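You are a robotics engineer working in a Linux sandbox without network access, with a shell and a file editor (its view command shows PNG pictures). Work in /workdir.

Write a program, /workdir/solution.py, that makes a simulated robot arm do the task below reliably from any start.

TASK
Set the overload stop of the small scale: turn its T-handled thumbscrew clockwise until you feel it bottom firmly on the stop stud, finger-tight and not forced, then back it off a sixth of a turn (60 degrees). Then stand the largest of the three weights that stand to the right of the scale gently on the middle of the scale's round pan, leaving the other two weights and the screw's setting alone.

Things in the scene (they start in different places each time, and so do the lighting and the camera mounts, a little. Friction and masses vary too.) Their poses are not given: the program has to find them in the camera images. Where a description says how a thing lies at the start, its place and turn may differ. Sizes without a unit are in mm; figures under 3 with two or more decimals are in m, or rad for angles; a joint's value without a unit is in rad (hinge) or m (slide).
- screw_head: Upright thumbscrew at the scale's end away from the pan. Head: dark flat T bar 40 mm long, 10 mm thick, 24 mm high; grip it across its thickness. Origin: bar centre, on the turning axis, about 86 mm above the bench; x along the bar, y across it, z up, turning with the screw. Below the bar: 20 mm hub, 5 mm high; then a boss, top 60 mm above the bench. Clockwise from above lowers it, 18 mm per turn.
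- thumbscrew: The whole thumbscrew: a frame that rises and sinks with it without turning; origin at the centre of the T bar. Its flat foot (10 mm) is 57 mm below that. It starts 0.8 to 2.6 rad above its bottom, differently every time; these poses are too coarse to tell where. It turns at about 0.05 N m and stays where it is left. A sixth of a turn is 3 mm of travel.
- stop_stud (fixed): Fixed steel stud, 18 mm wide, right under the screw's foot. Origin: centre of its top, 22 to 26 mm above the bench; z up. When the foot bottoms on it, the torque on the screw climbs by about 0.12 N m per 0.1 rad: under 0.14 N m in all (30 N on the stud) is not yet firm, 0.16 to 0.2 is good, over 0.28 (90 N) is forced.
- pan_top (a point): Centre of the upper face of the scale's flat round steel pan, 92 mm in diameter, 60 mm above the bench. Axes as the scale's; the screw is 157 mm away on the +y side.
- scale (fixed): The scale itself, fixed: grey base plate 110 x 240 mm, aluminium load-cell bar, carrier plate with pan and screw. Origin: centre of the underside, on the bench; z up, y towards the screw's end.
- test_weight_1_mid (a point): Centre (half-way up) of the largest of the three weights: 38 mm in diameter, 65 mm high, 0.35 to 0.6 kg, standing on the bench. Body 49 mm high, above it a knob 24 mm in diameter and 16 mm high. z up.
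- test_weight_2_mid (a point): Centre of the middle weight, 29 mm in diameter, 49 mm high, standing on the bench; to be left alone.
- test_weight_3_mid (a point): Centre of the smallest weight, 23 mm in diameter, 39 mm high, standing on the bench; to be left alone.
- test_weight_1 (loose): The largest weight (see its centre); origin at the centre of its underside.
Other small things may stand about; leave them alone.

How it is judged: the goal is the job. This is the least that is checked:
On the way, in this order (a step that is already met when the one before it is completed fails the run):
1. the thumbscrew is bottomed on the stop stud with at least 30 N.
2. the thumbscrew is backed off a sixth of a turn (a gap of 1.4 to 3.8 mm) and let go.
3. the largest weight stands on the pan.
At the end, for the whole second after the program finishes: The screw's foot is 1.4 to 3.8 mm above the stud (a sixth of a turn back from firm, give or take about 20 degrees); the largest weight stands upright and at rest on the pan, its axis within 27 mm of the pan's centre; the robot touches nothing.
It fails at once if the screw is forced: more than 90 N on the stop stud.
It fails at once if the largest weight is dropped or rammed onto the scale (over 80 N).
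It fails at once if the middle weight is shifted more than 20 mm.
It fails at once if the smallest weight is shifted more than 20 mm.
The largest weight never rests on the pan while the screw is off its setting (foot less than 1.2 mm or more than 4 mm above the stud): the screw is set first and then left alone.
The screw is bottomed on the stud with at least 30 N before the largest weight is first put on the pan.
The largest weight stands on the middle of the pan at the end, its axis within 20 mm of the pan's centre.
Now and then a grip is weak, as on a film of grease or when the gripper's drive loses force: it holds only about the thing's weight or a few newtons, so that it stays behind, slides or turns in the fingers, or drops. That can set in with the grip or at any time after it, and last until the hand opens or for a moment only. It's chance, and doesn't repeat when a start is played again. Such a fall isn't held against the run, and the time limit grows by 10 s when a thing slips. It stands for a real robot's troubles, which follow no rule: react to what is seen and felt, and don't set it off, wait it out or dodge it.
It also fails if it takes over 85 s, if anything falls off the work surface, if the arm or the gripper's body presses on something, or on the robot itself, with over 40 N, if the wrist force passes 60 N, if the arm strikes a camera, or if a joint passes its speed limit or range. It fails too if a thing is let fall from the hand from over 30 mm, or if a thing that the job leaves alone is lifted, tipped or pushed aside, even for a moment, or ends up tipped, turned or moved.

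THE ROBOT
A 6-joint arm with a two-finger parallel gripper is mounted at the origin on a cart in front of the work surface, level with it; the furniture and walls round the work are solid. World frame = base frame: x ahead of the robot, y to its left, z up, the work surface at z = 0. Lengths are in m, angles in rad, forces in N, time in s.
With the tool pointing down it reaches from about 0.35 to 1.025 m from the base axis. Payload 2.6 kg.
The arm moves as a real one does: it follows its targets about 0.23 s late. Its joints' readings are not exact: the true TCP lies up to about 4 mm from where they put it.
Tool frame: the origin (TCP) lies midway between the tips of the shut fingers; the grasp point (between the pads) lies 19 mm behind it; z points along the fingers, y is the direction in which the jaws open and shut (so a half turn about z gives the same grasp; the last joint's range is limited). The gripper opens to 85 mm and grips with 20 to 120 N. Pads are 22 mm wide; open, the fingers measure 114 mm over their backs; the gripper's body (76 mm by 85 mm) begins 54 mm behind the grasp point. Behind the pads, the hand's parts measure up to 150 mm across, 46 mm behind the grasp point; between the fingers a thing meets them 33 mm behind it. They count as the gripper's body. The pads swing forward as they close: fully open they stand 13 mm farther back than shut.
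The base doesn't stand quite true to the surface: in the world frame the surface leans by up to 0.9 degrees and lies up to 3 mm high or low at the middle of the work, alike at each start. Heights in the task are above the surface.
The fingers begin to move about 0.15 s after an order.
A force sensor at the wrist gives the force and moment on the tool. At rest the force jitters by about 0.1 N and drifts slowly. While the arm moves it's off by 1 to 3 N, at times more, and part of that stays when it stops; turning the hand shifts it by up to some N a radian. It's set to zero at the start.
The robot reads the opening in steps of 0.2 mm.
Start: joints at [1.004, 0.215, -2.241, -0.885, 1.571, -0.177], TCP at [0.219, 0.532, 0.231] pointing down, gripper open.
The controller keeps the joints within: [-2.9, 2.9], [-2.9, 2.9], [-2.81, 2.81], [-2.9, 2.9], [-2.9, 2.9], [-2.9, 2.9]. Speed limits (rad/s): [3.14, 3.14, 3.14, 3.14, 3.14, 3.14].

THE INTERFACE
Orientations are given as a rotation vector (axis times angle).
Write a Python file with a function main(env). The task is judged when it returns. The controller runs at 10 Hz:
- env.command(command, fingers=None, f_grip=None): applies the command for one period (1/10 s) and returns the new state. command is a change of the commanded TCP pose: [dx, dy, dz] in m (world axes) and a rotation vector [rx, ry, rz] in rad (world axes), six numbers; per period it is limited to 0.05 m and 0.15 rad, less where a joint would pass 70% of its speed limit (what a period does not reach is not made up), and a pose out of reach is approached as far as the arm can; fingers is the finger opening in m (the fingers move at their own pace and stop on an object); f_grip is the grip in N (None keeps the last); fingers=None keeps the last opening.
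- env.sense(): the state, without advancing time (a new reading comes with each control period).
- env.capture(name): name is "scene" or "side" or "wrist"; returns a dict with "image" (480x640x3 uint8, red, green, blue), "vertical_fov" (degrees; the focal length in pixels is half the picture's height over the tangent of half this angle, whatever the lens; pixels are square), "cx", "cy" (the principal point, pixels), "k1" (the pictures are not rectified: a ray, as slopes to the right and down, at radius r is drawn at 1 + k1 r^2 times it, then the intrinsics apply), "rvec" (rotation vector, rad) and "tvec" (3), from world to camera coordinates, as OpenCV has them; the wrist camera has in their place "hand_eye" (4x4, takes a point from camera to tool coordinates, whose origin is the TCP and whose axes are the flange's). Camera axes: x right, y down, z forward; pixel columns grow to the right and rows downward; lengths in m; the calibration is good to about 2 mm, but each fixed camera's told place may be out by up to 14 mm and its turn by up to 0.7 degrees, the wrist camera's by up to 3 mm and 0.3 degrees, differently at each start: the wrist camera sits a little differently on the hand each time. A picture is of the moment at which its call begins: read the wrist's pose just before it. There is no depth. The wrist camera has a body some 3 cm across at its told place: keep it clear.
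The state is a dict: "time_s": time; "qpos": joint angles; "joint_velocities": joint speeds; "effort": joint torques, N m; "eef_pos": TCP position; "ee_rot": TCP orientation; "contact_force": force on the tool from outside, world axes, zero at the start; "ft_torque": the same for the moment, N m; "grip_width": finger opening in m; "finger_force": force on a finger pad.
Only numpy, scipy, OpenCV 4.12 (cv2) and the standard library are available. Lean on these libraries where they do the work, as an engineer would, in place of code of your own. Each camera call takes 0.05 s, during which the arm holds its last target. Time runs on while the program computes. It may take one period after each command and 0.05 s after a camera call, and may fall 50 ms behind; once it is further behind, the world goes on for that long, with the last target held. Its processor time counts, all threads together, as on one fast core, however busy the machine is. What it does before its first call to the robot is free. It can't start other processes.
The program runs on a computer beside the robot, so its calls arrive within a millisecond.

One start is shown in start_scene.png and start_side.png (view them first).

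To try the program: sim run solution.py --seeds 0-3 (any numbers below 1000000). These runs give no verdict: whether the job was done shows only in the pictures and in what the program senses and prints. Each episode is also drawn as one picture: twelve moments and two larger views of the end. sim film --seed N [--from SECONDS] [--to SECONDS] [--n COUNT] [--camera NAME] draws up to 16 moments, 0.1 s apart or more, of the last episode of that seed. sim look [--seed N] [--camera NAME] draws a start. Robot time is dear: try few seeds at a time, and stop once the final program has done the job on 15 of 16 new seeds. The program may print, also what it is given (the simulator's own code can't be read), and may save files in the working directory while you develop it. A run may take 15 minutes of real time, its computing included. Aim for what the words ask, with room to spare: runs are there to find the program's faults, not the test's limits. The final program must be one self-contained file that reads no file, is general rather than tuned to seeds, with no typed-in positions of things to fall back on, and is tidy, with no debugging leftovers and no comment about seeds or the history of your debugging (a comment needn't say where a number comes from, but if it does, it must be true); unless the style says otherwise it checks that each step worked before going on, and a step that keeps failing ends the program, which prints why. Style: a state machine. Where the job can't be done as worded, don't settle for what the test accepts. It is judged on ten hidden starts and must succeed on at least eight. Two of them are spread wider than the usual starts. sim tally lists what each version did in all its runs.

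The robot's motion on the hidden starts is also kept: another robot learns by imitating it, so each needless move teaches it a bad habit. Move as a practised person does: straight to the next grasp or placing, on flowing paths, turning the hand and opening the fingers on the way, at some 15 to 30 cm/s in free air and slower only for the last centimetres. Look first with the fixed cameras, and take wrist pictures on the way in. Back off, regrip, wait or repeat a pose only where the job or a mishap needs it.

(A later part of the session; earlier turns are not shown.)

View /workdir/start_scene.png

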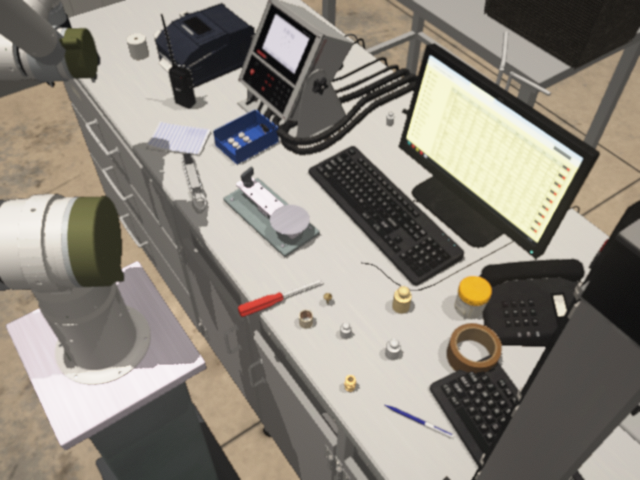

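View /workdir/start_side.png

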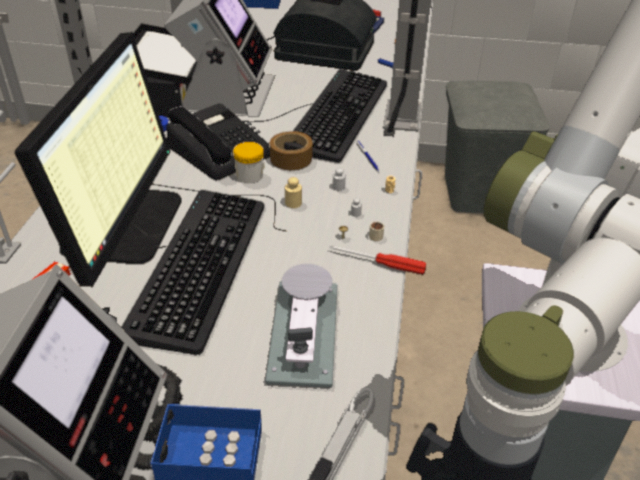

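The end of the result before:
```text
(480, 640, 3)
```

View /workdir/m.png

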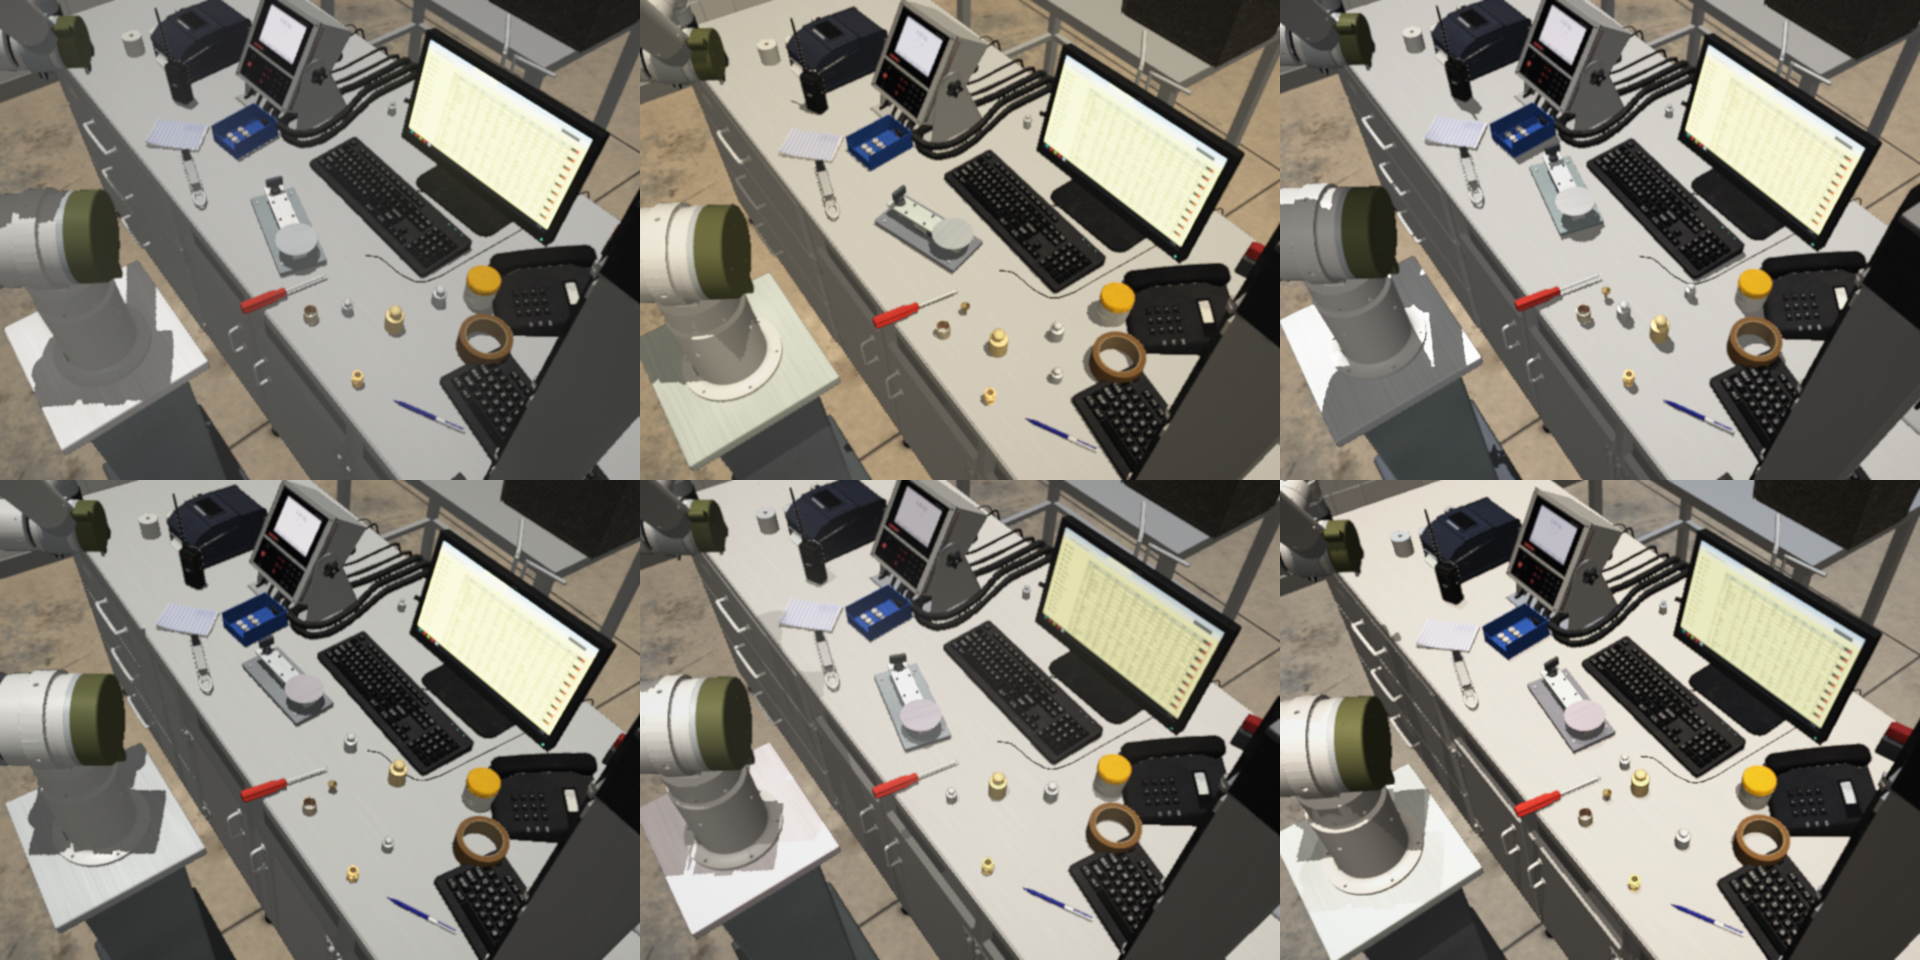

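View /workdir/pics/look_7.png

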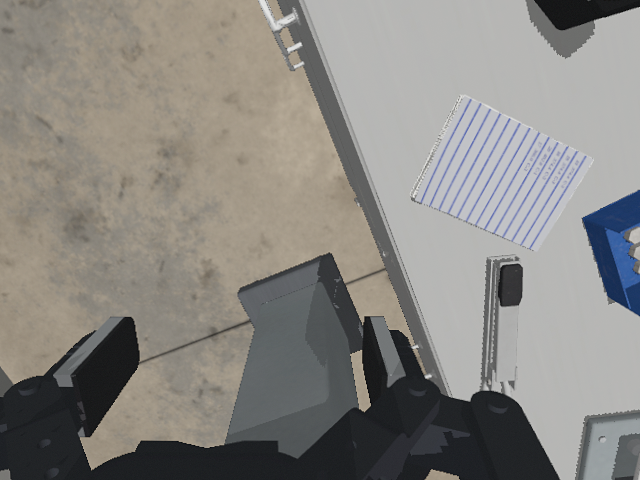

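```bash
cd /workdir; mkdir -p data; cat > probe0.py <<'E'
import pickle,time,numpy as np,os
def main(env):
    s=env.sense()
    d={n:env.capture(n) for n in ("scene","side","wrist")}
    d['s']=s
    k=len([f for f in os.listdir('/workdir/data') if f.startswith('st')])
    pickle.dump(d,open(f'/workdir/data/st_{time.time_ns()}.pkl','wb'))
    np.set_printoptions(precision=4,suppress=True)
    print(s)
    for n in ("scene","side","wrist"): print(n,{k:v for k,v in d[n].items() if k!='image'})
E
sim run probe0.py --seeds 0-1; ls data
```

```text
seed 0: ran (1.45 s)
  peaks (forces smoothed over 0.04 s; joint_speed as a share of its limit): {'wrist_N': 0.05, 'joint_speed': 0.0}
  printed:
    {'time_s': 0.0, 'qpos': array([ 1.0035,  0.215 , -2.241 , -0.8805,  1.5708, -0.1775]), 'joint_velocities': array([ 0.0013, -0.0007, -0.0005,  0.0004, -0.0002,  0.0002]), 'effort': array([  0.0003, -57.1523,  31.275 ,  -6.5872,  -0.0007,   0.0052]), 'eef_pos': array([0.2179, 0.5309, 0.2302]), 'ee_rot': array([ 2.608 ,  1.7481, -0.0068]), 'contact_force': array([0., 0., 0.]), 'ft_torque': array([-0.0001, -0.001 ,  0.0006]), 'finger_force': 0.0, 'grip_width': 0.085329}
    scene {'vertical_fov': 42.25901457659462, 'cx': 320.5628763790482, 'cy': 246.23096352586853, 'k1': 0.028103852149130436, 'rvec': array([ 2.3335, -0.7811,  0.2491]), 'tvec': array([-0.432 ,  0.2042,  1.2665])}
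    side {'vertical_fov': 38.48577288606867, 'cx': 321.71037416694475, 'cy': 242.1089563119568, 'k1': 0.05164216497151922, 'rvec': array([ 0.1814, -2.7672,  1.3243]), 'tvec': array([0.4499, 0.1591, 1.2389])}
    wrist {'vertical_fov': 63.402090664985586, 'cx': 310.75442503808824, 'cy': 240.76621647286188, 'k1': -0.031095923621073038, 'hand_eye': array([[ 0.0009, -0.9536, -0.3011,  0.0767],
           [ 1.    ,  0.0007,  0.0007,  0.0233],
           [-0.0004, -0.3011,  0.9536, -0.1438],
           [ 0.    ,  0.    ,  0.    ,  1.    ]])}
seed 1: ran (1.45 s)
  peaks (forces smoothed over 0.04 s; joint_speed as a share of its limit): {'wrist_N': 0.05, 'joint_speed': 0.0}
  printed:
    {'time_s': 0.0, 'qpos': array([ 1.0035,  0.2151, -2.2411, -0.8805,  1.5708, -0.1775]), 'joint_velocities': array([ 0.0009, -0.0004, -0.0004,  0.0007,  0.0011,  0.0008]), 'effort': array([  0.003 , -57.169 ,  31.2814,  -6.5853,   0.0135,   0.0119]), 'eef_pos': array([0.2179, 0.5309, 0.2301]), 'ee_rot': array([ 2.608 ,  1.7481, -0.0069]), 'contact_force': array([0., 0., 0.]), 'ft_torque': array([0.0114, 0.0076, 0.0043]), 'finger_force': 0.0, 'grip_width': 0.085329}
    scene {'vertical_fov': 42.25901457659462, 'cx': 320.5628763790482, 'cy': 246.23096352586853, 'k1': 0.028103852149130436, 'rvec': array([ 2.3357, -0.7562,  0.2771]), 'tvec': array([-0.456 ,  0.224 ,  1.2371])}
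    side {'vertical_fov': 38.48577288606867, 'cx': 321.71037416694475, 'cy': 242.1089563119568, 'k1': 0.05164216497151922, 'rvec': array([ 0.1555, -2.7853,  1.3163]), 'tvec': array([0.4482, 0.1593, 1.2649])}
    wrist {'vertical_fov': 63.402090664985586, 'cx': 310.75442503808824, 'cy': 240.76621647286188, 'k1': -0.031095923621073038, 'hand_eye': array([[ 0.0009, -0.9536, -0.3011,  0.0767],
           [ 1.    ,  0.0007,  0.0007,  0.0233],
           [-0.0004, -0.3011,  0.9536, -0.1438],
           [ 0.    ,  0.    ,  0.    ,  1.    ]])}
2 run
st_1799217350117204168.pkl
st_1799217350140799013.pkl
```

```bash
cd /workdir; sed -i '/print/d' probe0.py; sim run probe0.py --seeds 2-31 | tail -2; ls data | wc -l
cat > util.py <<'E'
import pickle,glob,cv2,numpy as np
from scipy.spatial.transform import Rotation as Rot
np.set_printoptions(precision=4,suppress=True,linewidth=150)
def starts(): return [pickle.load(open(f,'rb')) for f in sorted(glob.glob('/workdir/data/st_*'))]
def proj(c,P):
    f=240/np.tan(np.radians(c['vertical_fov'])/2)
    Q=P@Rot.from_rotvec(c['rvec']).as_matrix().T+c['tvec']
    x=Q[...,:2]/Q[...,2:]
    return x*(1+c['k1']*(x*x).sum(-1,keepdims=True))*f+[c['cx'],c['cy']]
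def ortho(c,z,xr=(0.3,0.9),yr=(-0.55,0.45),res=0.002):
    X,Y=np.meshgrid(np.arange(xr[1],xr[0],-res),np.arange(yr[1],yr[0],-res),indexing='ij')
    uv=proj(c,np.stack([X,Y,0*X+z],-1)).astype(np.float32)
    return cv2.remap(c['image'],uv[...,0],uv[...,1],cv2.INTER_LINEAR)
def grid(L,n):
    L=list(L)
    while len(L)%n: L.append(L[0]*0)
    return np.vstack([np.hstack(L[i:i+n]) for i in range(0,len(L),n)])
def save(f,im): cv2.imwrite(f,im[...,::-1])
E
python3 -c "
from util import *
S=starts()
for n in ('scene','side'):
  c=S[0][n];print(-Rot.from_rotvec(c['rvec']).as_matrix().T@c['tvec'])
  save(n+'_o.png',grid([ortho(d[n],0.0,res=0.0025) for d in S[:30]],5))
"
```

View /workdir/scene_o.png

View /workdir/side_o.png

```text
  peaks (forces smoothed over 0.04 s; joint_speed as a share of its limit): {'wrist_N': 0.05, 'joint_speed': 0.0}
30 run
32
[-0.0195 -0.8012  1.0909]
[0.3186 0.9174 0.9052]
```

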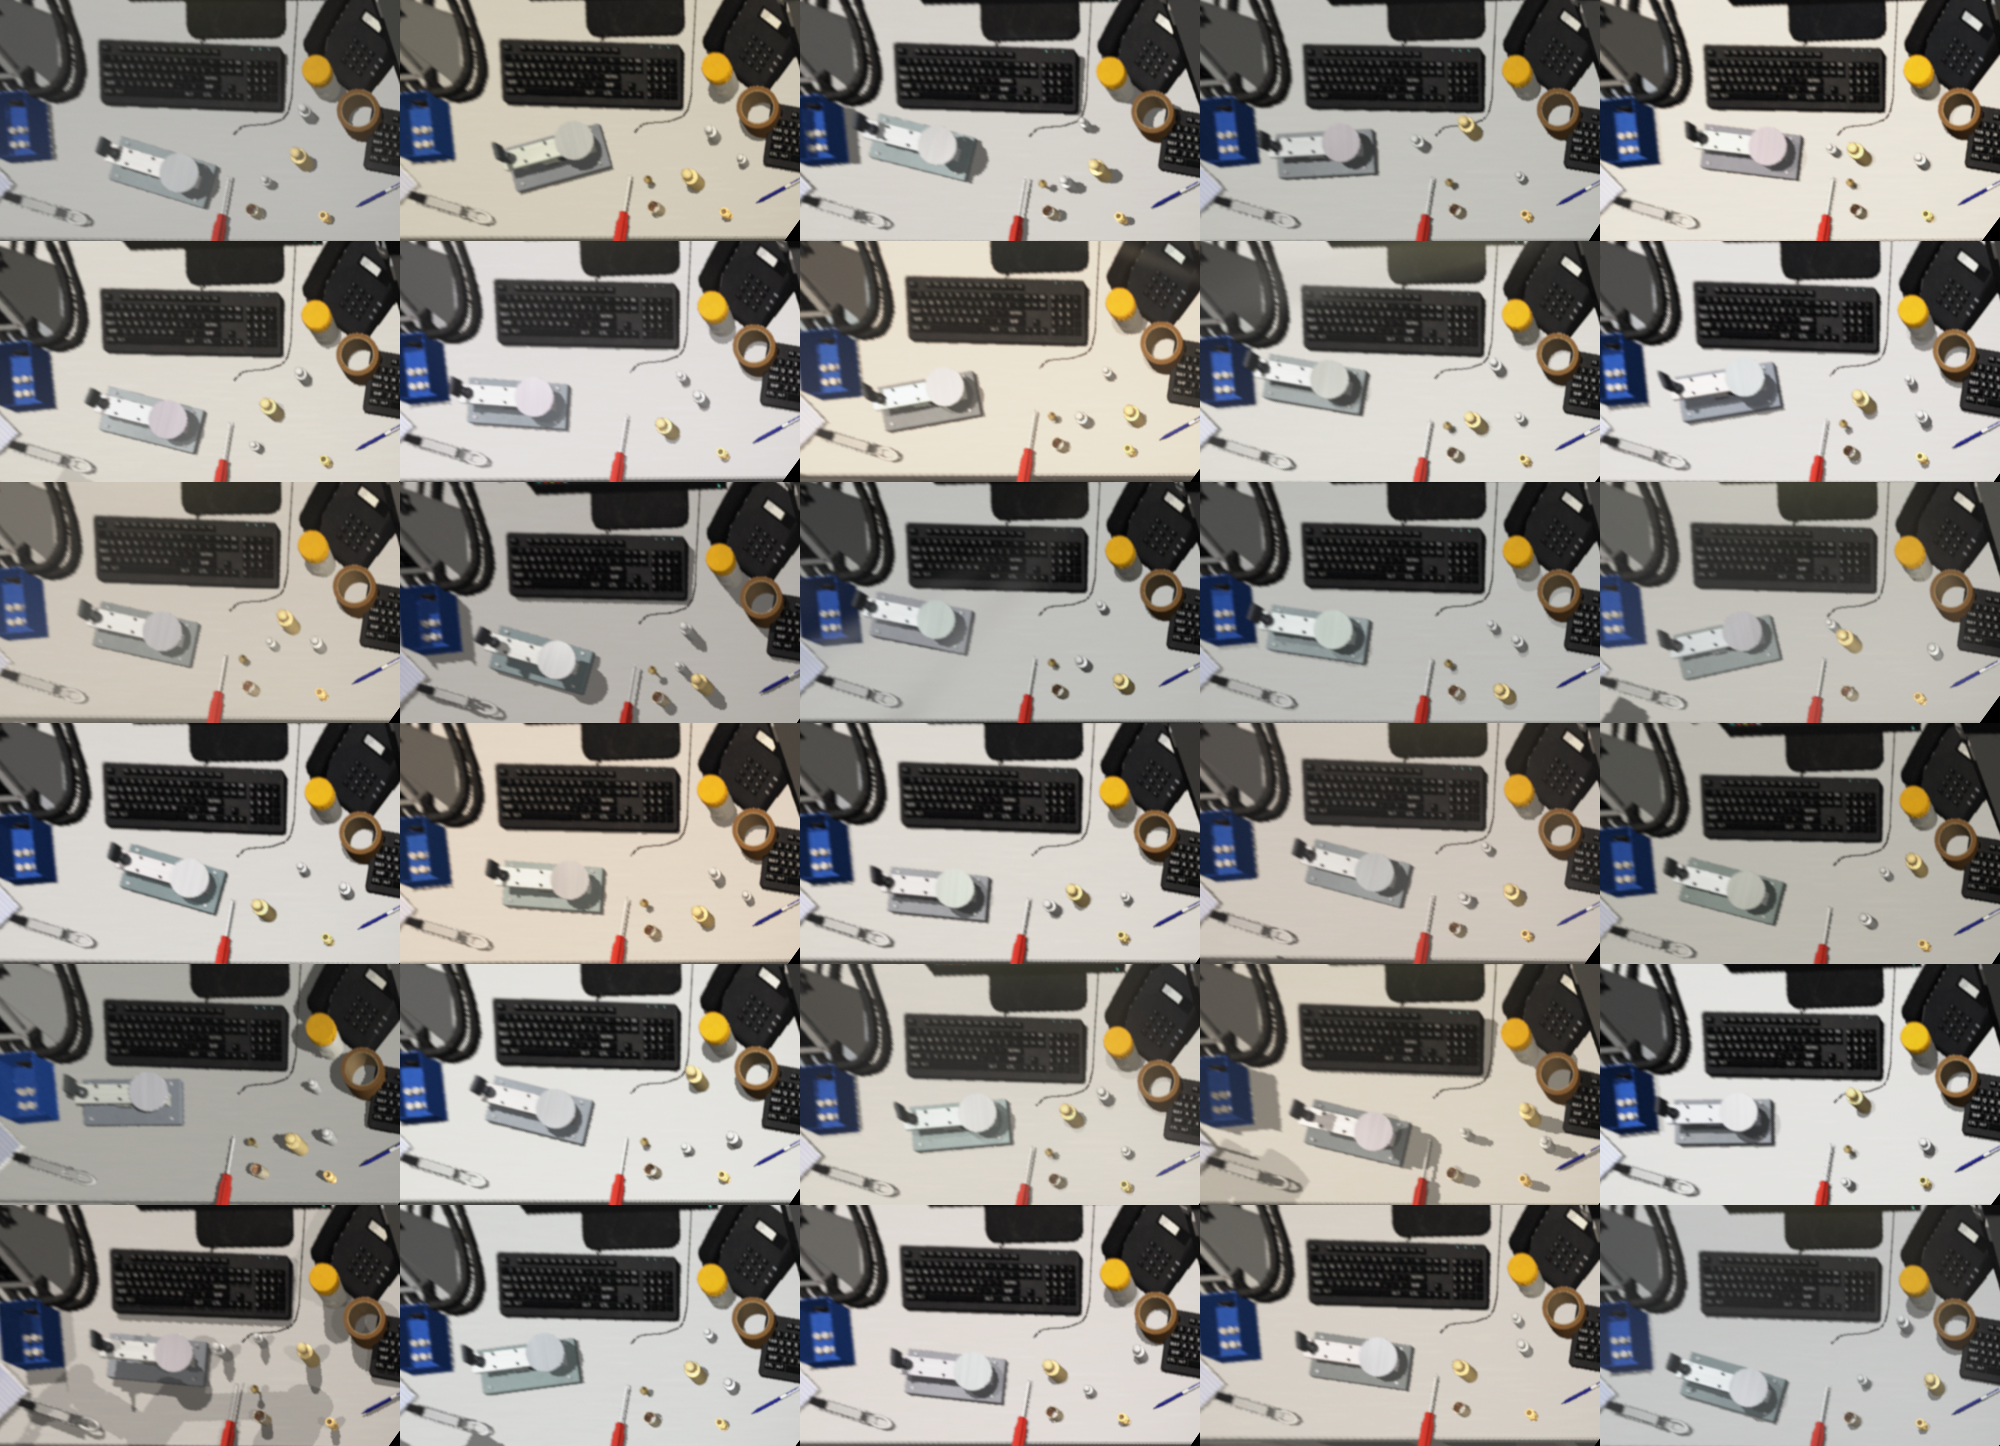

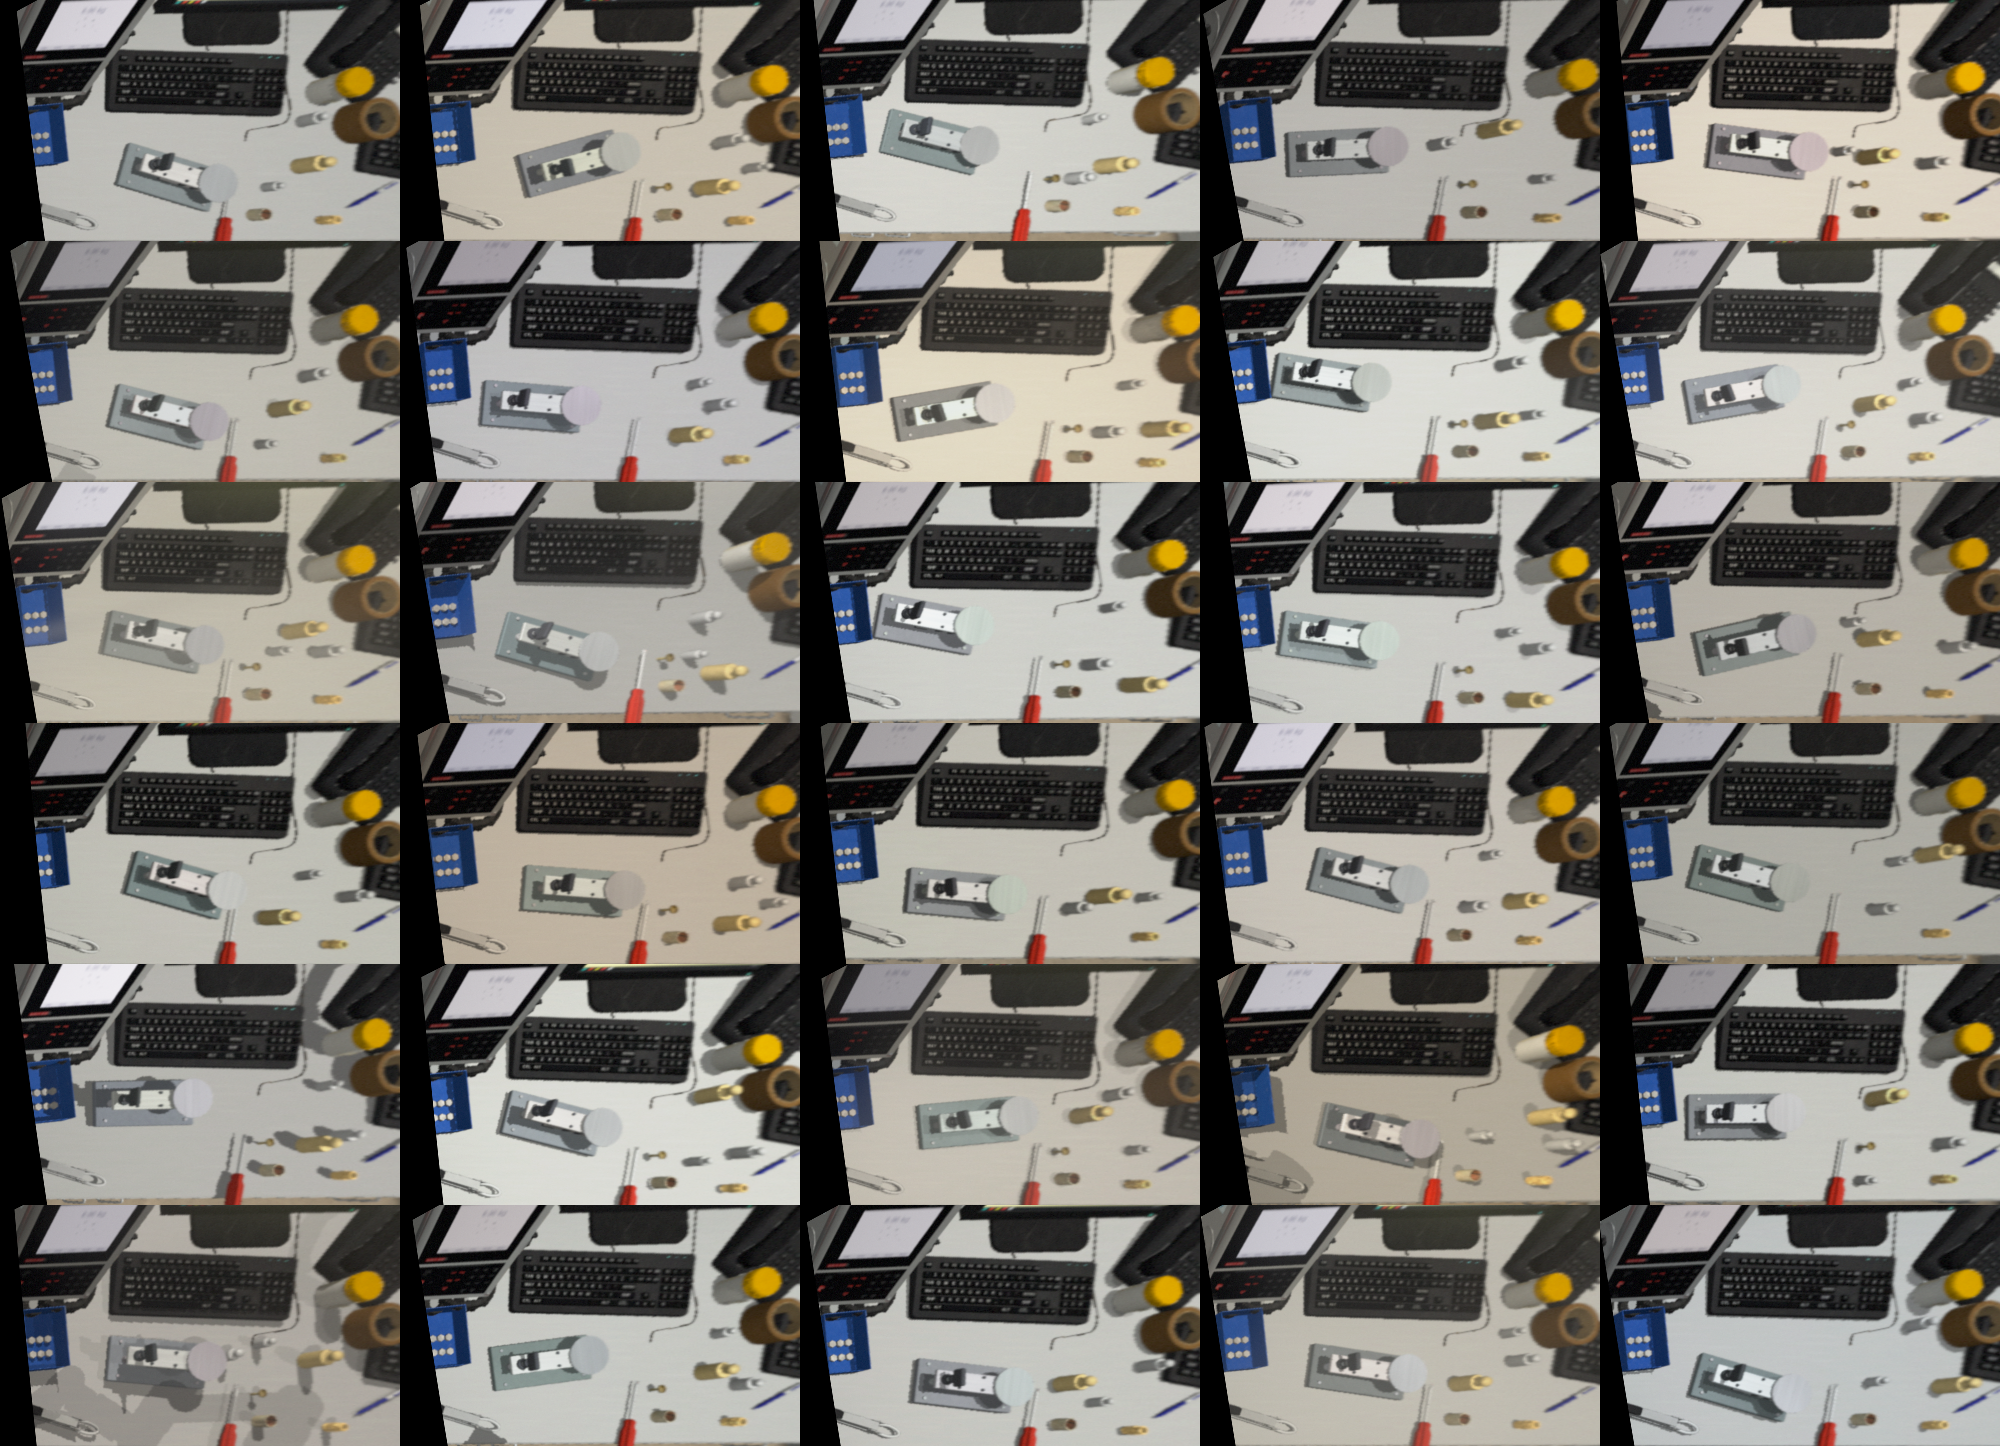

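```bash
cd /workdir; cat > probe1.py <<'E'
import pickle,time,numpy as np,os
from scipy.spatial.transform import Rotation as Rot
def main(env):
    s=env.sense(); log=[]; pics=[]
    d={n:env.capture(n) for n in ("scene","side")}
    p=s['eef_pos'].copy(); R=Rot.from_rotvec(s['ee_rot'])
    def down(y): return Rot.from_euler('z',y)*Rot.from_euler('x',np.pi)
    def go(q,y,T,f=None,hold=6):
        nonlocal p,R,s
        p0=p.copy();R0=R;w=(down(y)*R0.inv()).as_rotvec();n=int(T*10)
        for i in range(1,n+1+hold):
            u=min(i/n,1);u=u*u*(3-2*u)
            pn=p0+u*(np.array(q)-p0);Rn=Rot.from_rotvec(u*w)*R0
            s=env.command(np.r_[pn-p,(Rn*R.inv()).as_rotvec()],fingers=f);p=pn;R=Rn
            log.append((p,R.as_rotvec(),s))
            if i%4==0 or i==n+hold:
                s1=env.sense();c=env.capture('wrist');pics.append((s1,c,i==n+hold))
    go([.5,.17,.2],0.3,2.4,.05)
    go([.5,.17,.14],0,1,.035)
    go([.5,.17,.14],-1.5,2,.0)
    go([.5,-.28,.16],0,2.5,.06)
    pickle.dump((d,log,pics),open(f'/workdir/data/p1_{time.time_ns()}.pkl','wb'))
E
sim run probe1.py --seeds 0; python3 -c "
from util import *
d,log,pics=pickle.load(open(sorted(glob.glob('data/p1_*'))[-1],'rb'))
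for p,r,s in log: print('%.2f'%s['time_s'],p,(s['eef_pos']-p)*1000,(Rot.from_rotvec(s['ee_rot'])*Rot.from_rotvec(r).inv()).as_rotvec(),s['contact_force'].round(2),s['ft_torque'].round(3),round(s['grip_width'],4),round(s['finger_force'],1))
save('m.png',grid([c['image'] for s,c,e in pics if e]+[pics[3][1]['image'],pics[-4][1]['image']],3))
"
```

View /workdir/m.png

```text
seed 0: ran (13.05 s)
  peaks (forces smoothed over 0.04 s; joint_speed as a share of its limit): {'wrist_N': 1.0, 'joint_speed': 0.42}
seed 0 drawn, picture: /workdir/pics/film_33_0.png
1 run
0.20 [0.2193 0.5291 0.23  ] [-1.4055  1.8412  0.2139] [ 0.0001 -0.0001  0.0044] [-0.19  0.01 -0.18] [-0.006 -0.005  0.001] 0.0853 0.0
0.30 [0.2234 0.5238 0.2296] [-5.4515  7.1389  1.0384] [ 0.0007 -0.0003  0.0171] [-0.64  0.03  0.07] [0.009 0.04  0.006] 0.0799 0.0
0.40 [0.23   0.5154 0.2289] [-8.9693 14.8965  3.5011] [ 0.0046 -0.0028  0.0325] [-0.83  0.79  0.99] [0.047 0.005 0.011] 0.0662 0.0
0.50 [0.2388 0.5042 0.2279] [-13.4197  20.9418   4.2574] [ 0.0056 -0.0036  0.0477] [-0.38  0.66  0.42] [0.039 0.026 0.007] 0.0516 0.0
0.65 [0.2495 0.4904 0.2268] [-15.5344  22.2766   3.3332] [ 0.0039 -0.0026  0.0521] [-0.39  1.6   0.18] [0.03  0.02  0.008] 0.0499 0.0
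0.75 [0.262  0.4745 0.2255] [-20.5027  29.0073   3.9753] [ 0.0043 -0.0029  0.0679] [-1.71 -0.63  0.91] [ 0.02   0.017 -0.005] 0.0499 0.0
0.85 [0.2759 0.4567 0.224 ] [-24.7164  34.42     4.2737] [ 0.0039 -0.0028  0.0811] [ 0.79 -1.27  0.24] [ 0.022 -0.018 -0.006] 0.0499 0.0
0.95 [0.291  0.4373 0.2223] [-28.0405  38.9354   4.6501] [ 0.0038 -0.0028  0.092 ] [-0.06 -1.14 -1.12] [-0.004 -0.018 -0.006] 0.0499 0.0
1.10 [0.3072 0.4167 0.2206] [-25.7754  36.1678   4.5015] [ 0.0037 -0.003   0.0852] [ 1.21 -0.05 -0.6 ] [-0.003 -0.028 -0.007] 0.0499 0.0
1.20 [0.324  0.3951 0.2188] [-30.1632  42.239    5.2626] [ 0.004  -0.0037  0.0995] [ 2.94  1.35 -0.62] [ 0.005 -0.05  -0.003] 0.0499 0.0
1.30 [0.3414 0.3729 0.217 ] [-33.1401  46.2852   5.6451] [ 0.0039 -0.0039  0.1089] [-0.12 -0.66 -0.43] [-0.014 -0.047 -0.002] 0.0499 0.0
1.40 [0.3589 0.3504 0.2151] [-34.7941  48.7232   5.8916] [ 0.0037 -0.0041  0.1133] [ 2.33  1.7  -0.84] [-0.025 -0.071 -0.021] 0.0499 0.0
1.55 [0.3765 0.3279 0.2132] [-29.5748  41.866    5.2717] [ 0.0034 -0.0043  0.0939] [2.39 0.23 0.19] [-0.02  -0.078 -0.011] 0.0499 0.0
1.65 [0.3939 0.3058 0.2113] [-32.5907  45.9193   5.8584] [ 0.0035 -0.005   0.1024] [3.68 0.05 1.52] [-0.028 -0.106 -0.027] 0.0499 0.0
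1.75 [0.4107 0.2842 0.2095] [-33.8589  47.6227   6.3053] [ 0.0033 -0.0057  0.1065] [ 3.35 -0.17 -0.86] [-0.049 -0.101 -0.024] 0.0499 0.0
1.85 [0.4269 0.2636 0.2078] [-33.256   47.6976   8.1967] [ 0.0046 -0.0094  0.106 ] [ 5.06 -2.41 -0.9 ] [-0.081 -0.13  -0.04 ] 0.0499 0.0
2.00 [0.442  0.2442 0.2062] [-25.9187  38.3904   8.786 ] [ 0.0049 -0.0124  0.0833] [ 4.46 -2.46  0.17] [-0.091 -0.123 -0.04 ] 0.0499 0.0
2.10 [0.4559 0.2264 0.2047] [-27.9276  39.074    8.2845] [ 0.0039 -0.0113  0.0861] [ 4.43 -2.36  1.51] [-0.098 -0.157 -0.043] 0.0499 0.0
2.20 [0.4684 0.2105 0.2034] [-29.4934  37.2052   6.1777] [ 0.0021 -0.0067  0.0838] [ 2.69 -3.51 -0.19] [-0.103 -0.126 -0.045] 0.0499 0.0
2.30 [0.4791 0.1967 0.2022] [-27.1764  34.2238   5.9914] [ 0.0018 -0.007   0.0774] [ 5.12 -1.6   1.2 ] [-0.119 -0.165 -0.032] 0.0499 0.0
2.45 [0.4879 0.1855 0.2013] [-19.4991  24.1857   5.071 ] [ 0.0014 -0.007   0.0556] [ 4.97 -2.61 -0.53] [-0.146 -0.148 -0.042] 0.0499 0.0
2.55 [0.4944 0.1771 0.2006] [-16.858   21.9116   4.5345] [ 0.0012 -0.0068  0.0516] [ 5.37 -3.79  0.  ] [-0.138 -0.196 -0.043] 0.0499 0.0
2.65 [0.4986 0.1718 0.2002] [-12.8756  17.6126   3.4548] [ 0.0008 -0.0058  0.0406] [ 6.21 -4.05  0.09] [-0.163 -0.175 -0.046] 0.0499 0.0
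2.75 [0.5  0.17 0.2 ] [-7.9945 11.6489  2.3332] [ 0.0006 -0.0049  0.0261] [ 6.38 -3.21 -1.17] [-0.16  -0.203 -0.055] 0.0499 0.0
2.90 [0.5  0.17 0.2 ] [-2.4935  4.7543  1.3872] [ 0.0006 -0.0044  0.0092] [ 6.3  -4.64  0.16] [-0.161 -0.205 -0.049] 0.0499 0.0
3.00 [0.5  0.17 0.2 ] [-0.9408  2.8669  1.2246] [ 0.0006 -0.0045  0.0045] [ 5.56 -4.76  0.06] [-0.148 -0.203 -0.054] 0.0499 0.0
3.10 [0.5  0.17 0.2 ] [-0.2142  2.016   1.1934] [ 0.0007 -0.0046  0.0024] [ 6.31 -3.51 -0.13] [-0.145 -0.201 -0.071] 0.0499 0.0
3.20 [0.5  0.17 0.2 ] [0.1632 1.6019 1.2106] [ 0.0006 -0.0048  0.0014] [ 5.81 -4.27 -0.23] [-0.136 -0.192 -0.068] 0.0499 0.0
3.35 [0.5  0.17 0.2 ] [0.4315 1.3203 1.2127] [ 0.0006 -0.0048  0.0007] [ 5.79 -4.23  0.09] [-0.167 -0.202 -0.05 ] 0.0499 0.0
3.45 [0.5  0.17 0.2 ] [0.4934 1.2096 1.1957] [ 0.0007 -0.0048  0.0004] [ 5.68 -4.07 -0.06] [-0.146 -0.188 -0.07 ] 0.0499 0.0
3.60 [0.5    0.17   0.1983] [0.6272 1.1262 2.8802] [ 0.0007 -0.005   0.0082] [ 5.36 -3.93 -0.33] [-0.144 -0.187 -0.04 ] 0.0499 0.0
3.70 [0.5    0.17   0.1938] [1.14   1.1799 7.1842] [ 0.0008 -0.0062  0.0269] [ 5.5  -4.24  0.03] [-0.141 -0.174 -0.045] 0.0441 0.0
3.80 [0.5   0.17  0.187] [ 2.4951  1.3333 12.6711] [ 0.001  -0.0089  0.0486] [ 5.84 -4.61  0.51] [-0.142 -0.172 -0.065] 0.0351 0.0
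3.90 [0.5    0.17   0.1789] [ 3.9651  1.5181 17.6556] [ 0.0012 -0.0117  0.0679] [ 6.44 -4.94 -0.13] [-0.162 -0.22  -0.064] 0.0351 0.0
4.05 [0.5  0.17 0.17] [ 1.6398  1.2219 15.6128] [ 0.0006 -0.0055  0.071 ] [ 5.95 -4.74 -0.24] [-0.174 -0.185 -0.057] 0.0351 0.0
4.15 [0.5    0.17   0.1611] [ 1.8551  1.2376 18.5595] [ 0.0006 -0.0067  0.0834] [ 6.45 -5.76 -0.05] [-0.164 -0.203 -0.081] 0.0351 0.0
4.25 [0.5   0.17  0.153] [ 1.8994  1.2751 19.1896] [ 0.0006 -0.0065  0.0869] [ 6.48 -6.25  0.92] [-0.179 -0.216 -0.065] 0.0351 0.0
4.35 [0.5    0.17   0.1462] [ 1.8516  1.2663 17.7318] [ 0.0006 -0.0058  0.0812] [ 6.36 -6.35 -1.17] [-0.199 -0.196 -0.061] 0.0351 0.0
4.50 [0.5    0.17   0.1417] [ 1.4866  1.1687 11.4179] [ 0.0004 -0.004   0.0535] [ 6.52 -5.96 -0.81] [-0.206 -0.196 -0.085] 0.0351 0.0
4.60 [0.5  0.17 0.14] [1.4549 1.1879 8.4432] [ 0.0006 -0.0047  0.0371] [ 7.   -5.69 -0.07] [-0.212 -0.218 -0.08 ] 0.0351 0.0
4.70 [0.5  0.17 0.14] [1.0413 0.967  4.7437] [-0.0002 -0.0042  0.0192] [ 6.2  -6.78  0.11] [-0.204 -0.214 -0.079] 0.0351 0.0
4.80 [0.5  0.17 0.14] [0.9432 0.9056 2.8701] [-0.0004 -0.0045  0.009 ] [ 6.32 -6.46 -0.56] [-0.225 -0.201 -0.085] 0.0351 0.0
4.95 [0.5  0.17 0.14] [0.9807 0.8257 1.9358] [-0.0006 -0.0053  0.0024] [ 6.64 -6.16 -0.24] [-0.216 -0.205 -0.076] 0.0351 0.0
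5.05 [0.5  0.17 0.14] [0.937  0.8142 1.6878] [-0.0006 -0.0054  0.0007] [ 6.33 -6.46 -0.12] [-0.226 -0.215 -0.076] 0.0351 0.0
5.15 [0.5  0.17 0.14] [0.8851 0.7849 1.5209] [-0.0007 -0.0053 -0.    ] [ 6.08 -6.52 -0.35] [-0.23  -0.216 -0.074] 0.0351 0.0
5.25 [0.5  0.17 0.14] [0.8253 0.7776 1.4008] [-0.0007 -0.0052 -0.0003] [ 6.25 -6.91  0.01] [-0.215 -0.201 -0.073] 0.0351 0.0
5.40 [0.5  0.17 0.14] [0.7824 0.744  1.2885] [-0.0008 -0.005   0.0098] [ 6.23 -6.26 -0.33] [-0.232 -0.22  -0.092] 0.0351 0.0
5.50 [0.5  0.17 0.14] [0.7572 0.7355 1.2529] [-0.0009 -0.0049  0.0356] [ 6.15 -6.82 -0.2 ] [-0.221 -0.221 -0.07 ] 0.0291 0.0
5.60 [0.5  0.17 0.14] [0.7354 0.7346 1.2137] [-0.0011 -0.0048  0.0686] [ 6.29 -6.62  0.13] [-0.219 -0.208 -0.082] 0.0142 0.0
5.70 [0.5  0.17 0.14] [0.7454 0.6984 1.2127] [-0.0013 -0.0048  0.1029] [ 6.58 -7.23  0.26] [-0.24  -0.222 -0.096] 0.0005 0.0
5.85 [0.5  0.17 0.14] [0.7537 0.603  1.207 ] [-0.0017 -0.0048  0.1183] [ 6.95 -7.46 -0.24] [-0.247 -0.236 -0.093] 0.0 0.0
5.95 [0.5  0.17 0.14] [0.7576 0.5567 1.2136] [-0.0019 -0.0048  0.1545] [ 7.85 -7.97  0.53] [-0.27  -0.22  -0.081] 0.0 0.0
6.05 [0.5  0.17 0.14] [0.7918 0.4939 1.2347] [-0.0023 -0.0048  0.184 ] [ 6.72 -8.27  0.24] [-0.289 -0.218 -0.105] 0.0 0.0
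6.15 [0.5  0.17 0.14] [0.7982 0.4393 1.2255] [-0.0026 -0.0048  0.2065] [ 6.37 -8.76  0.68] [-0.297 -0.238 -0.103] 0.0 0.0
6.30 [0.5  0.17 0.14] [0.7977 0.3249 1.208 ] [-0.0031 -0.0048  0.1892] [  5.51 -10.99   0.16] [-0.341 -0.207 -0.114] 0.0 0.0
6.40 [0.5  0.17 0.14] [0.8263 0.2395 1.2241] [-0.0035 -0.0048  0.215 ] [  5.99 -10.83  -0.63] [-0.374 -0.205 -0.113] 0.0 0.0
6.50 [0.5  0.17 0.14] [0.8128 0.1803 1.2142] [-0.0038 -0.0048  0.23  ] [  4.53 -11.96  -0.43] [-0.401 -0.189 -0.13 ] 0.0 0.0
6.60 [0.5  0.17 0.14] [0.8235 0.1328 1.2189] [-0.004  -0.0048  0.2354] [  5.04 -13.02  -0.23] [-0.418 -0.179 -0.131] 0.0 0.0
6.75 [0.5  0.17 0.14] [0.8241 0.0486 1.2119] [-0.0043 -0.0048  0.195 ] [  4.85 -13.63   0.22] [-0.454 -0.146 -0.16 ] 0.0 0.0
6.85 [0.5  0.17 0.14] [0.8331 0.0248 1.2192] [-0.0044 -0.0048  0.204 ] [  5.51 -14.03   0.91] [-0.46  -0.131 -0.134] 0.0 0.0
6.95 [0.5  0.17 0.14] [ 0.6849 -0.0392  1.0535] [-0.0046 -0.0041  0.2007] [  3.43 -14.49   0.79] [-0.492 -0.114 -0.16 ] 0.0 0.0
7.05 [0.5  0.17 0.14] [ 0.4011 -0.0891  0.7803] [-0.0046 -0.003   0.1871] [  3.25 -15.63   0.74] [-0.499 -0.103 -0.151] 0.0 0.0
7.20 [0.5  0.17 0.14] [ 0.1161 -0.1317  0.4828] [-0.0047 -0.0019  0.1353] [  2.17 -15.14   0.11] [-0.504 -0.089 -0.155] 0.0 0.0
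7.30 [0.5  0.17 0.14] [-0.0804 -0.1534  0.2995] [-0.0047 -0.0012  0.1213] [  1.94 -15.94  -0.38] [-0.544 -0.071 -0.153] 0.0 0.0
7.40 [0.5  0.17 0.14] [-0.1968 -0.1812  0.1836] [-0.0047 -0.0007  0.0961] [  1.41 -15.57   0.9 ] [-0.547 -0.053 -0.15 ] 0.0 0.0
7.50 [0.5  0.17 0.14] [-0.3151 -0.1844  0.0666] [-0.0048 -0.0003  0.0617] [  1.23 -15.73   0.26] [-0.54  -0.048 -0.139] 0.0 0.0
7.65 [0.5  0.17 0.14] [-0.8413 -0.2604 -0.4459] [-0.0051  0.0018  0.0209] [  0.58 -16.2   -0.18] [-0.535 -0.041 -0.164] 0.0 0.0
7.75 [0.5  0.17 0.14] [-1.1222 -0.2908 -0.896 ] [-0.0053  0.0039  0.0087] [  0.37 -15.75  -0.24] [-0.527 -0.028 -0.144] 0.0 0.0
7.85 [0.5  0.17 0.14] [-0.2834 -0.0253 -0.4386] [-0.0052  0.003   0.0032] [  1.12 -15.99   0.16] [-0.551 -0.024 -0.159] 0.0 0.0
7.95 [0.5  0.17 0.14] [-0.1321  0.3524 -0.3888] [-0.0053  0.0031  0.0011] [  0.89 -15.92   0.04] [-0.555 -0.021 -0.149] 0.0 0.0
8.10 [0.5  0.17 0.14] [-0.043   0.7211 -0.304 ] [-0.0053  0.0032  0.0003] [  1.04 -15.76   0.05] [-0.544 -0.025 -0.146] 0.0 0.0
8.20 [0.5  0.17 0.14] [0.2679 0.907  0.371 ] [-0.0051  0.0018  0.0002] [  0.6  -15.95   0.17] [-0.541 -0.023 -0.154] 0.0 0.0
8.35 [0.5    0.1679 0.1401] [0.5301 3.0759 0.8675] [-0.0049  0.0007 -0.0069] [  0.37 -16.49   0.54] [-0.547 -0.029 -0.15 ] 0.0 0.0
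8.45 [0.5    0.1618 0.1404] [0.6441 9.1772 0.9385] [-0.0048  0.     -0.0263] [  0.2  -16.17   0.4 ] [-0.545 -0.005 -0.164] 0.006 0.0
8.55 [0.5    0.1521 0.1408] [ 1.4567 17.259   1.3378] [-0.0045 -0.0015 -0.0433] [  0.72 -15.76  -0.35] [-0.498 -0.018 -0.16 ] 0.0209 0.0
8.65 [0.5    0.1391 0.1414] [ 2.3023 24.1123  1.3419] [-0.0045 -0.0018 -0.0664] [  0.84 -17.75  -0.79] [-0.541 -0.029 -0.149] 0.0357 0.0
8.80 [0.5    0.1232 0.1421] [ 1.2435 27.0119  0.0288] [-0.0051  0.0026 -0.0786] [  1.88 -15.06  -0.78] [-0.494 -0.048 -0.137] 0.0581 0.0
8.90 [0.5    0.1047 0.1429] [ 1.5218 34.9441 -0.1654] [-0.005   0.0019 -0.1042] [  1.72 -16.49  -0.43] [-0.505 -0.044 -0.151] 0.06 0.0
9.00 [0.5    0.0839 0.1438] [ 1.6696 41.6046 -0.4966] [-0.0049  0.0017 -0.1262] [  1.55 -16.57   1.28] [-0.5   -0.057 -0.165] 0.06 0.0
9.10 [0.5    0.0613 0.1448] [ 1.9193 47.0149 -0.6919] [-0.0048  0.0013 -0.1445] [  1.22 -15.7   -0.14] [-0.491 -0.076 -0.152] 0.06 0.0
9.25 [0.5    0.037  0.1459] [ 2.172  43.7586 -0.4864] [-0.0047  0.0008 -0.1368] [  3.2  -14.83   0.23] [-0.488 -0.104 -0.14 ] 0.06 0.0
9.35 [0.5    0.0116 0.147 ] [ 2.3065 50.7922 -0.7718] [-0.0047  0.0004 -0.1588] [  4.21 -14.49  -0.41] [-0.461 -0.128 -0.162] 0.06 0.0
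9.45 [ 0.5    -0.0147  0.1482] [ 2.508  55.6015 -0.9685] [-0.0047  0.     -0.1744] [  4.2  -13.91   1.5 ] [-0.478 -0.13  -0.14 ] 0.06 0.0
9.55 [ 0.5    -0.0415  0.1494] [ 3.0976 58.4511 -0.7116] [-0.0049 -0.0019 -0.1846] [  5.04 -13.65  -1.22] [-0.455 -0.133 -0.139] 0.06 0.0
9.70 [ 0.5    -0.0685  0.1506] [ 3.7964 50.219   0.5329] [-0.0058 -0.0063 -0.1616] [  5.56 -12.44  -0.39] [-0.423 -0.175 -0.132] 0.06 0.0
9.80 [ 0.5    -0.0953  0.1518] [ 2.1343 55.626  -0.4904] [-0.0057 -0.0046 -0.1768] [  5.35 -12.34   0.97] [-0.431 -0.199 -0.141] 0.06 0.0
9.90 [ 0.5    -0.1216  0.153 ] [ 0.7605 58.5556 -1.6672] [-0.0053 -0.0016 -0.1842] [  3.88 -10.86  -1.17] [-0.399 -0.184 -0.126] 0.06 0.0
10.00 [ 0.5    -0.147   0.1541] [ 1.1923 58.6539 -1.1533] [-0.0058 -0.0028 -0.1853] [ 5.86 -9.15 -1.3 ] [-0.392 -0.185 -0.121] 0.06 0.0
10.15 [ 0.5    -0.1713  0.1552] [ 1.7264 47.4186  1.16  ] [-0.0075 -0.0063 -0.1525] [ 6.43 -8.57 -1.37] [-0.36  -0.235 -0.106] 0.06 0.0
10.25 [ 0.5    -0.1939  0.1562] [ 1.7299 49.4604  2.3156] [-0.0086 -0.0081 -0.1579] [ 3.87 -9.23  0.25] [-0.355 -0.206 -0.122] 0.06 0.0
10.35 [ 0.5    -0.2147  0.1571] [ 1.7805 48.7397  2.6734] [-0.0091 -0.0083 -0.1553] [  6.6  -11.39  -1.2 ] [-0.318 -0.234 -0.111] 0.06 0.0
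10.45 [ 0.5    -0.2332  0.1579] [ 1.6881 45.8546  2.8219] [-0.0094 -0.0079 -0.1463] [ 6.14 -7.64 -0.86] [-0.286 -0.22  -0.103] 0.06 0.0
10.60 [ 0.5    -0.2491  0.1586] [ 1.4001 33.78    3.3717] [-0.01   -0.0073 -0.1095] [ 7.52 -9.31  0.21] [-0.294 -0.222 -0.102] 0.06 0.0
10.70 [ 0.5    -0.2621  0.1592] [ 0.999  32.1073  3.2841] [-0.0098 -0.0065 -0.1021] [ 8.25 -8.9   1.9 ] [-0.27  -0.223 -0.085] 0.06 0.0
10.80 [ 0.5    -0.2718  0.1596] [ 1.0007 27.9182  3.4955] [-0.0093 -0.0065 -0.0877] [ 5.24 -9.46  0.5 ] [-0.256 -0.238 -0.09 ] 0.06 0.0
10.90 [ 0.5    -0.2779  0.1599] [ 0.8801 21.6792  3.7573] [-0.0093 -0.0062 -0.0676] [ 7.79 -8.19 -0.41] [-0.267 -0.216 -0.091] 0.06 0.0
11.05 [ 0.5  -0.28  0.16] [ 0.6575 10.7856  4.185 ] [-0.0092 -0.0058 -0.0326] [ 7.9  -6.8   0.11] [-0.252 -0.218 -0.089] 0.06 0.0
11.15 [ 0.5  -0.28  0.16] [0.8753 6.328  3.9334] [-0.0071 -0.0064 -0.0159] [ 5.95 -6.66 -0.35] [-0.222 -0.227 -0.079] 0.06 0.0
11.25 [ 0.5  -0.28  0.16] [0.7029 3.7451 2.7978] [-0.0046 -0.0054 -0.0074] [ 6.41 -6.38 -0.04] [-0.218 -0.202 -0.084] 0.06 0.0
11.35 [ 0.5  -0.28  0.16] [0.5933 2.4365 1.9704] [-0.0029 -0.0048 -0.0033] [ 5.99 -6.53 -0.19] [-0.218 -0.211 -0.058] 0.06 0.0
11.50 [ 0.5  -0.28  0.16] [0.5506 1.5459 1.4162] [-0.0017 -0.0045 -0.0009] [ 6.33 -6.32 -0.78] [-0.22  -0.218 -0.08 ] 0.06 0.0
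11.60 [ 0.5  -0.28  0.16] [0.562  1.2828 1.2788] [-0.0013 -0.0045 -0.0004] [ 6.32 -6.24 -0.13] [-0.195 -0.209 -0.074] 0.06 0.0
11.70 [ 0.5  -0.28  0.16] [0.5531 1.1427 1.1942] [-0.0011 -0.0045 -0.0001] [ 6.42 -6.36 -0.2 ] [-0.211 -0.209 -0.072] 0.06 0.0
```

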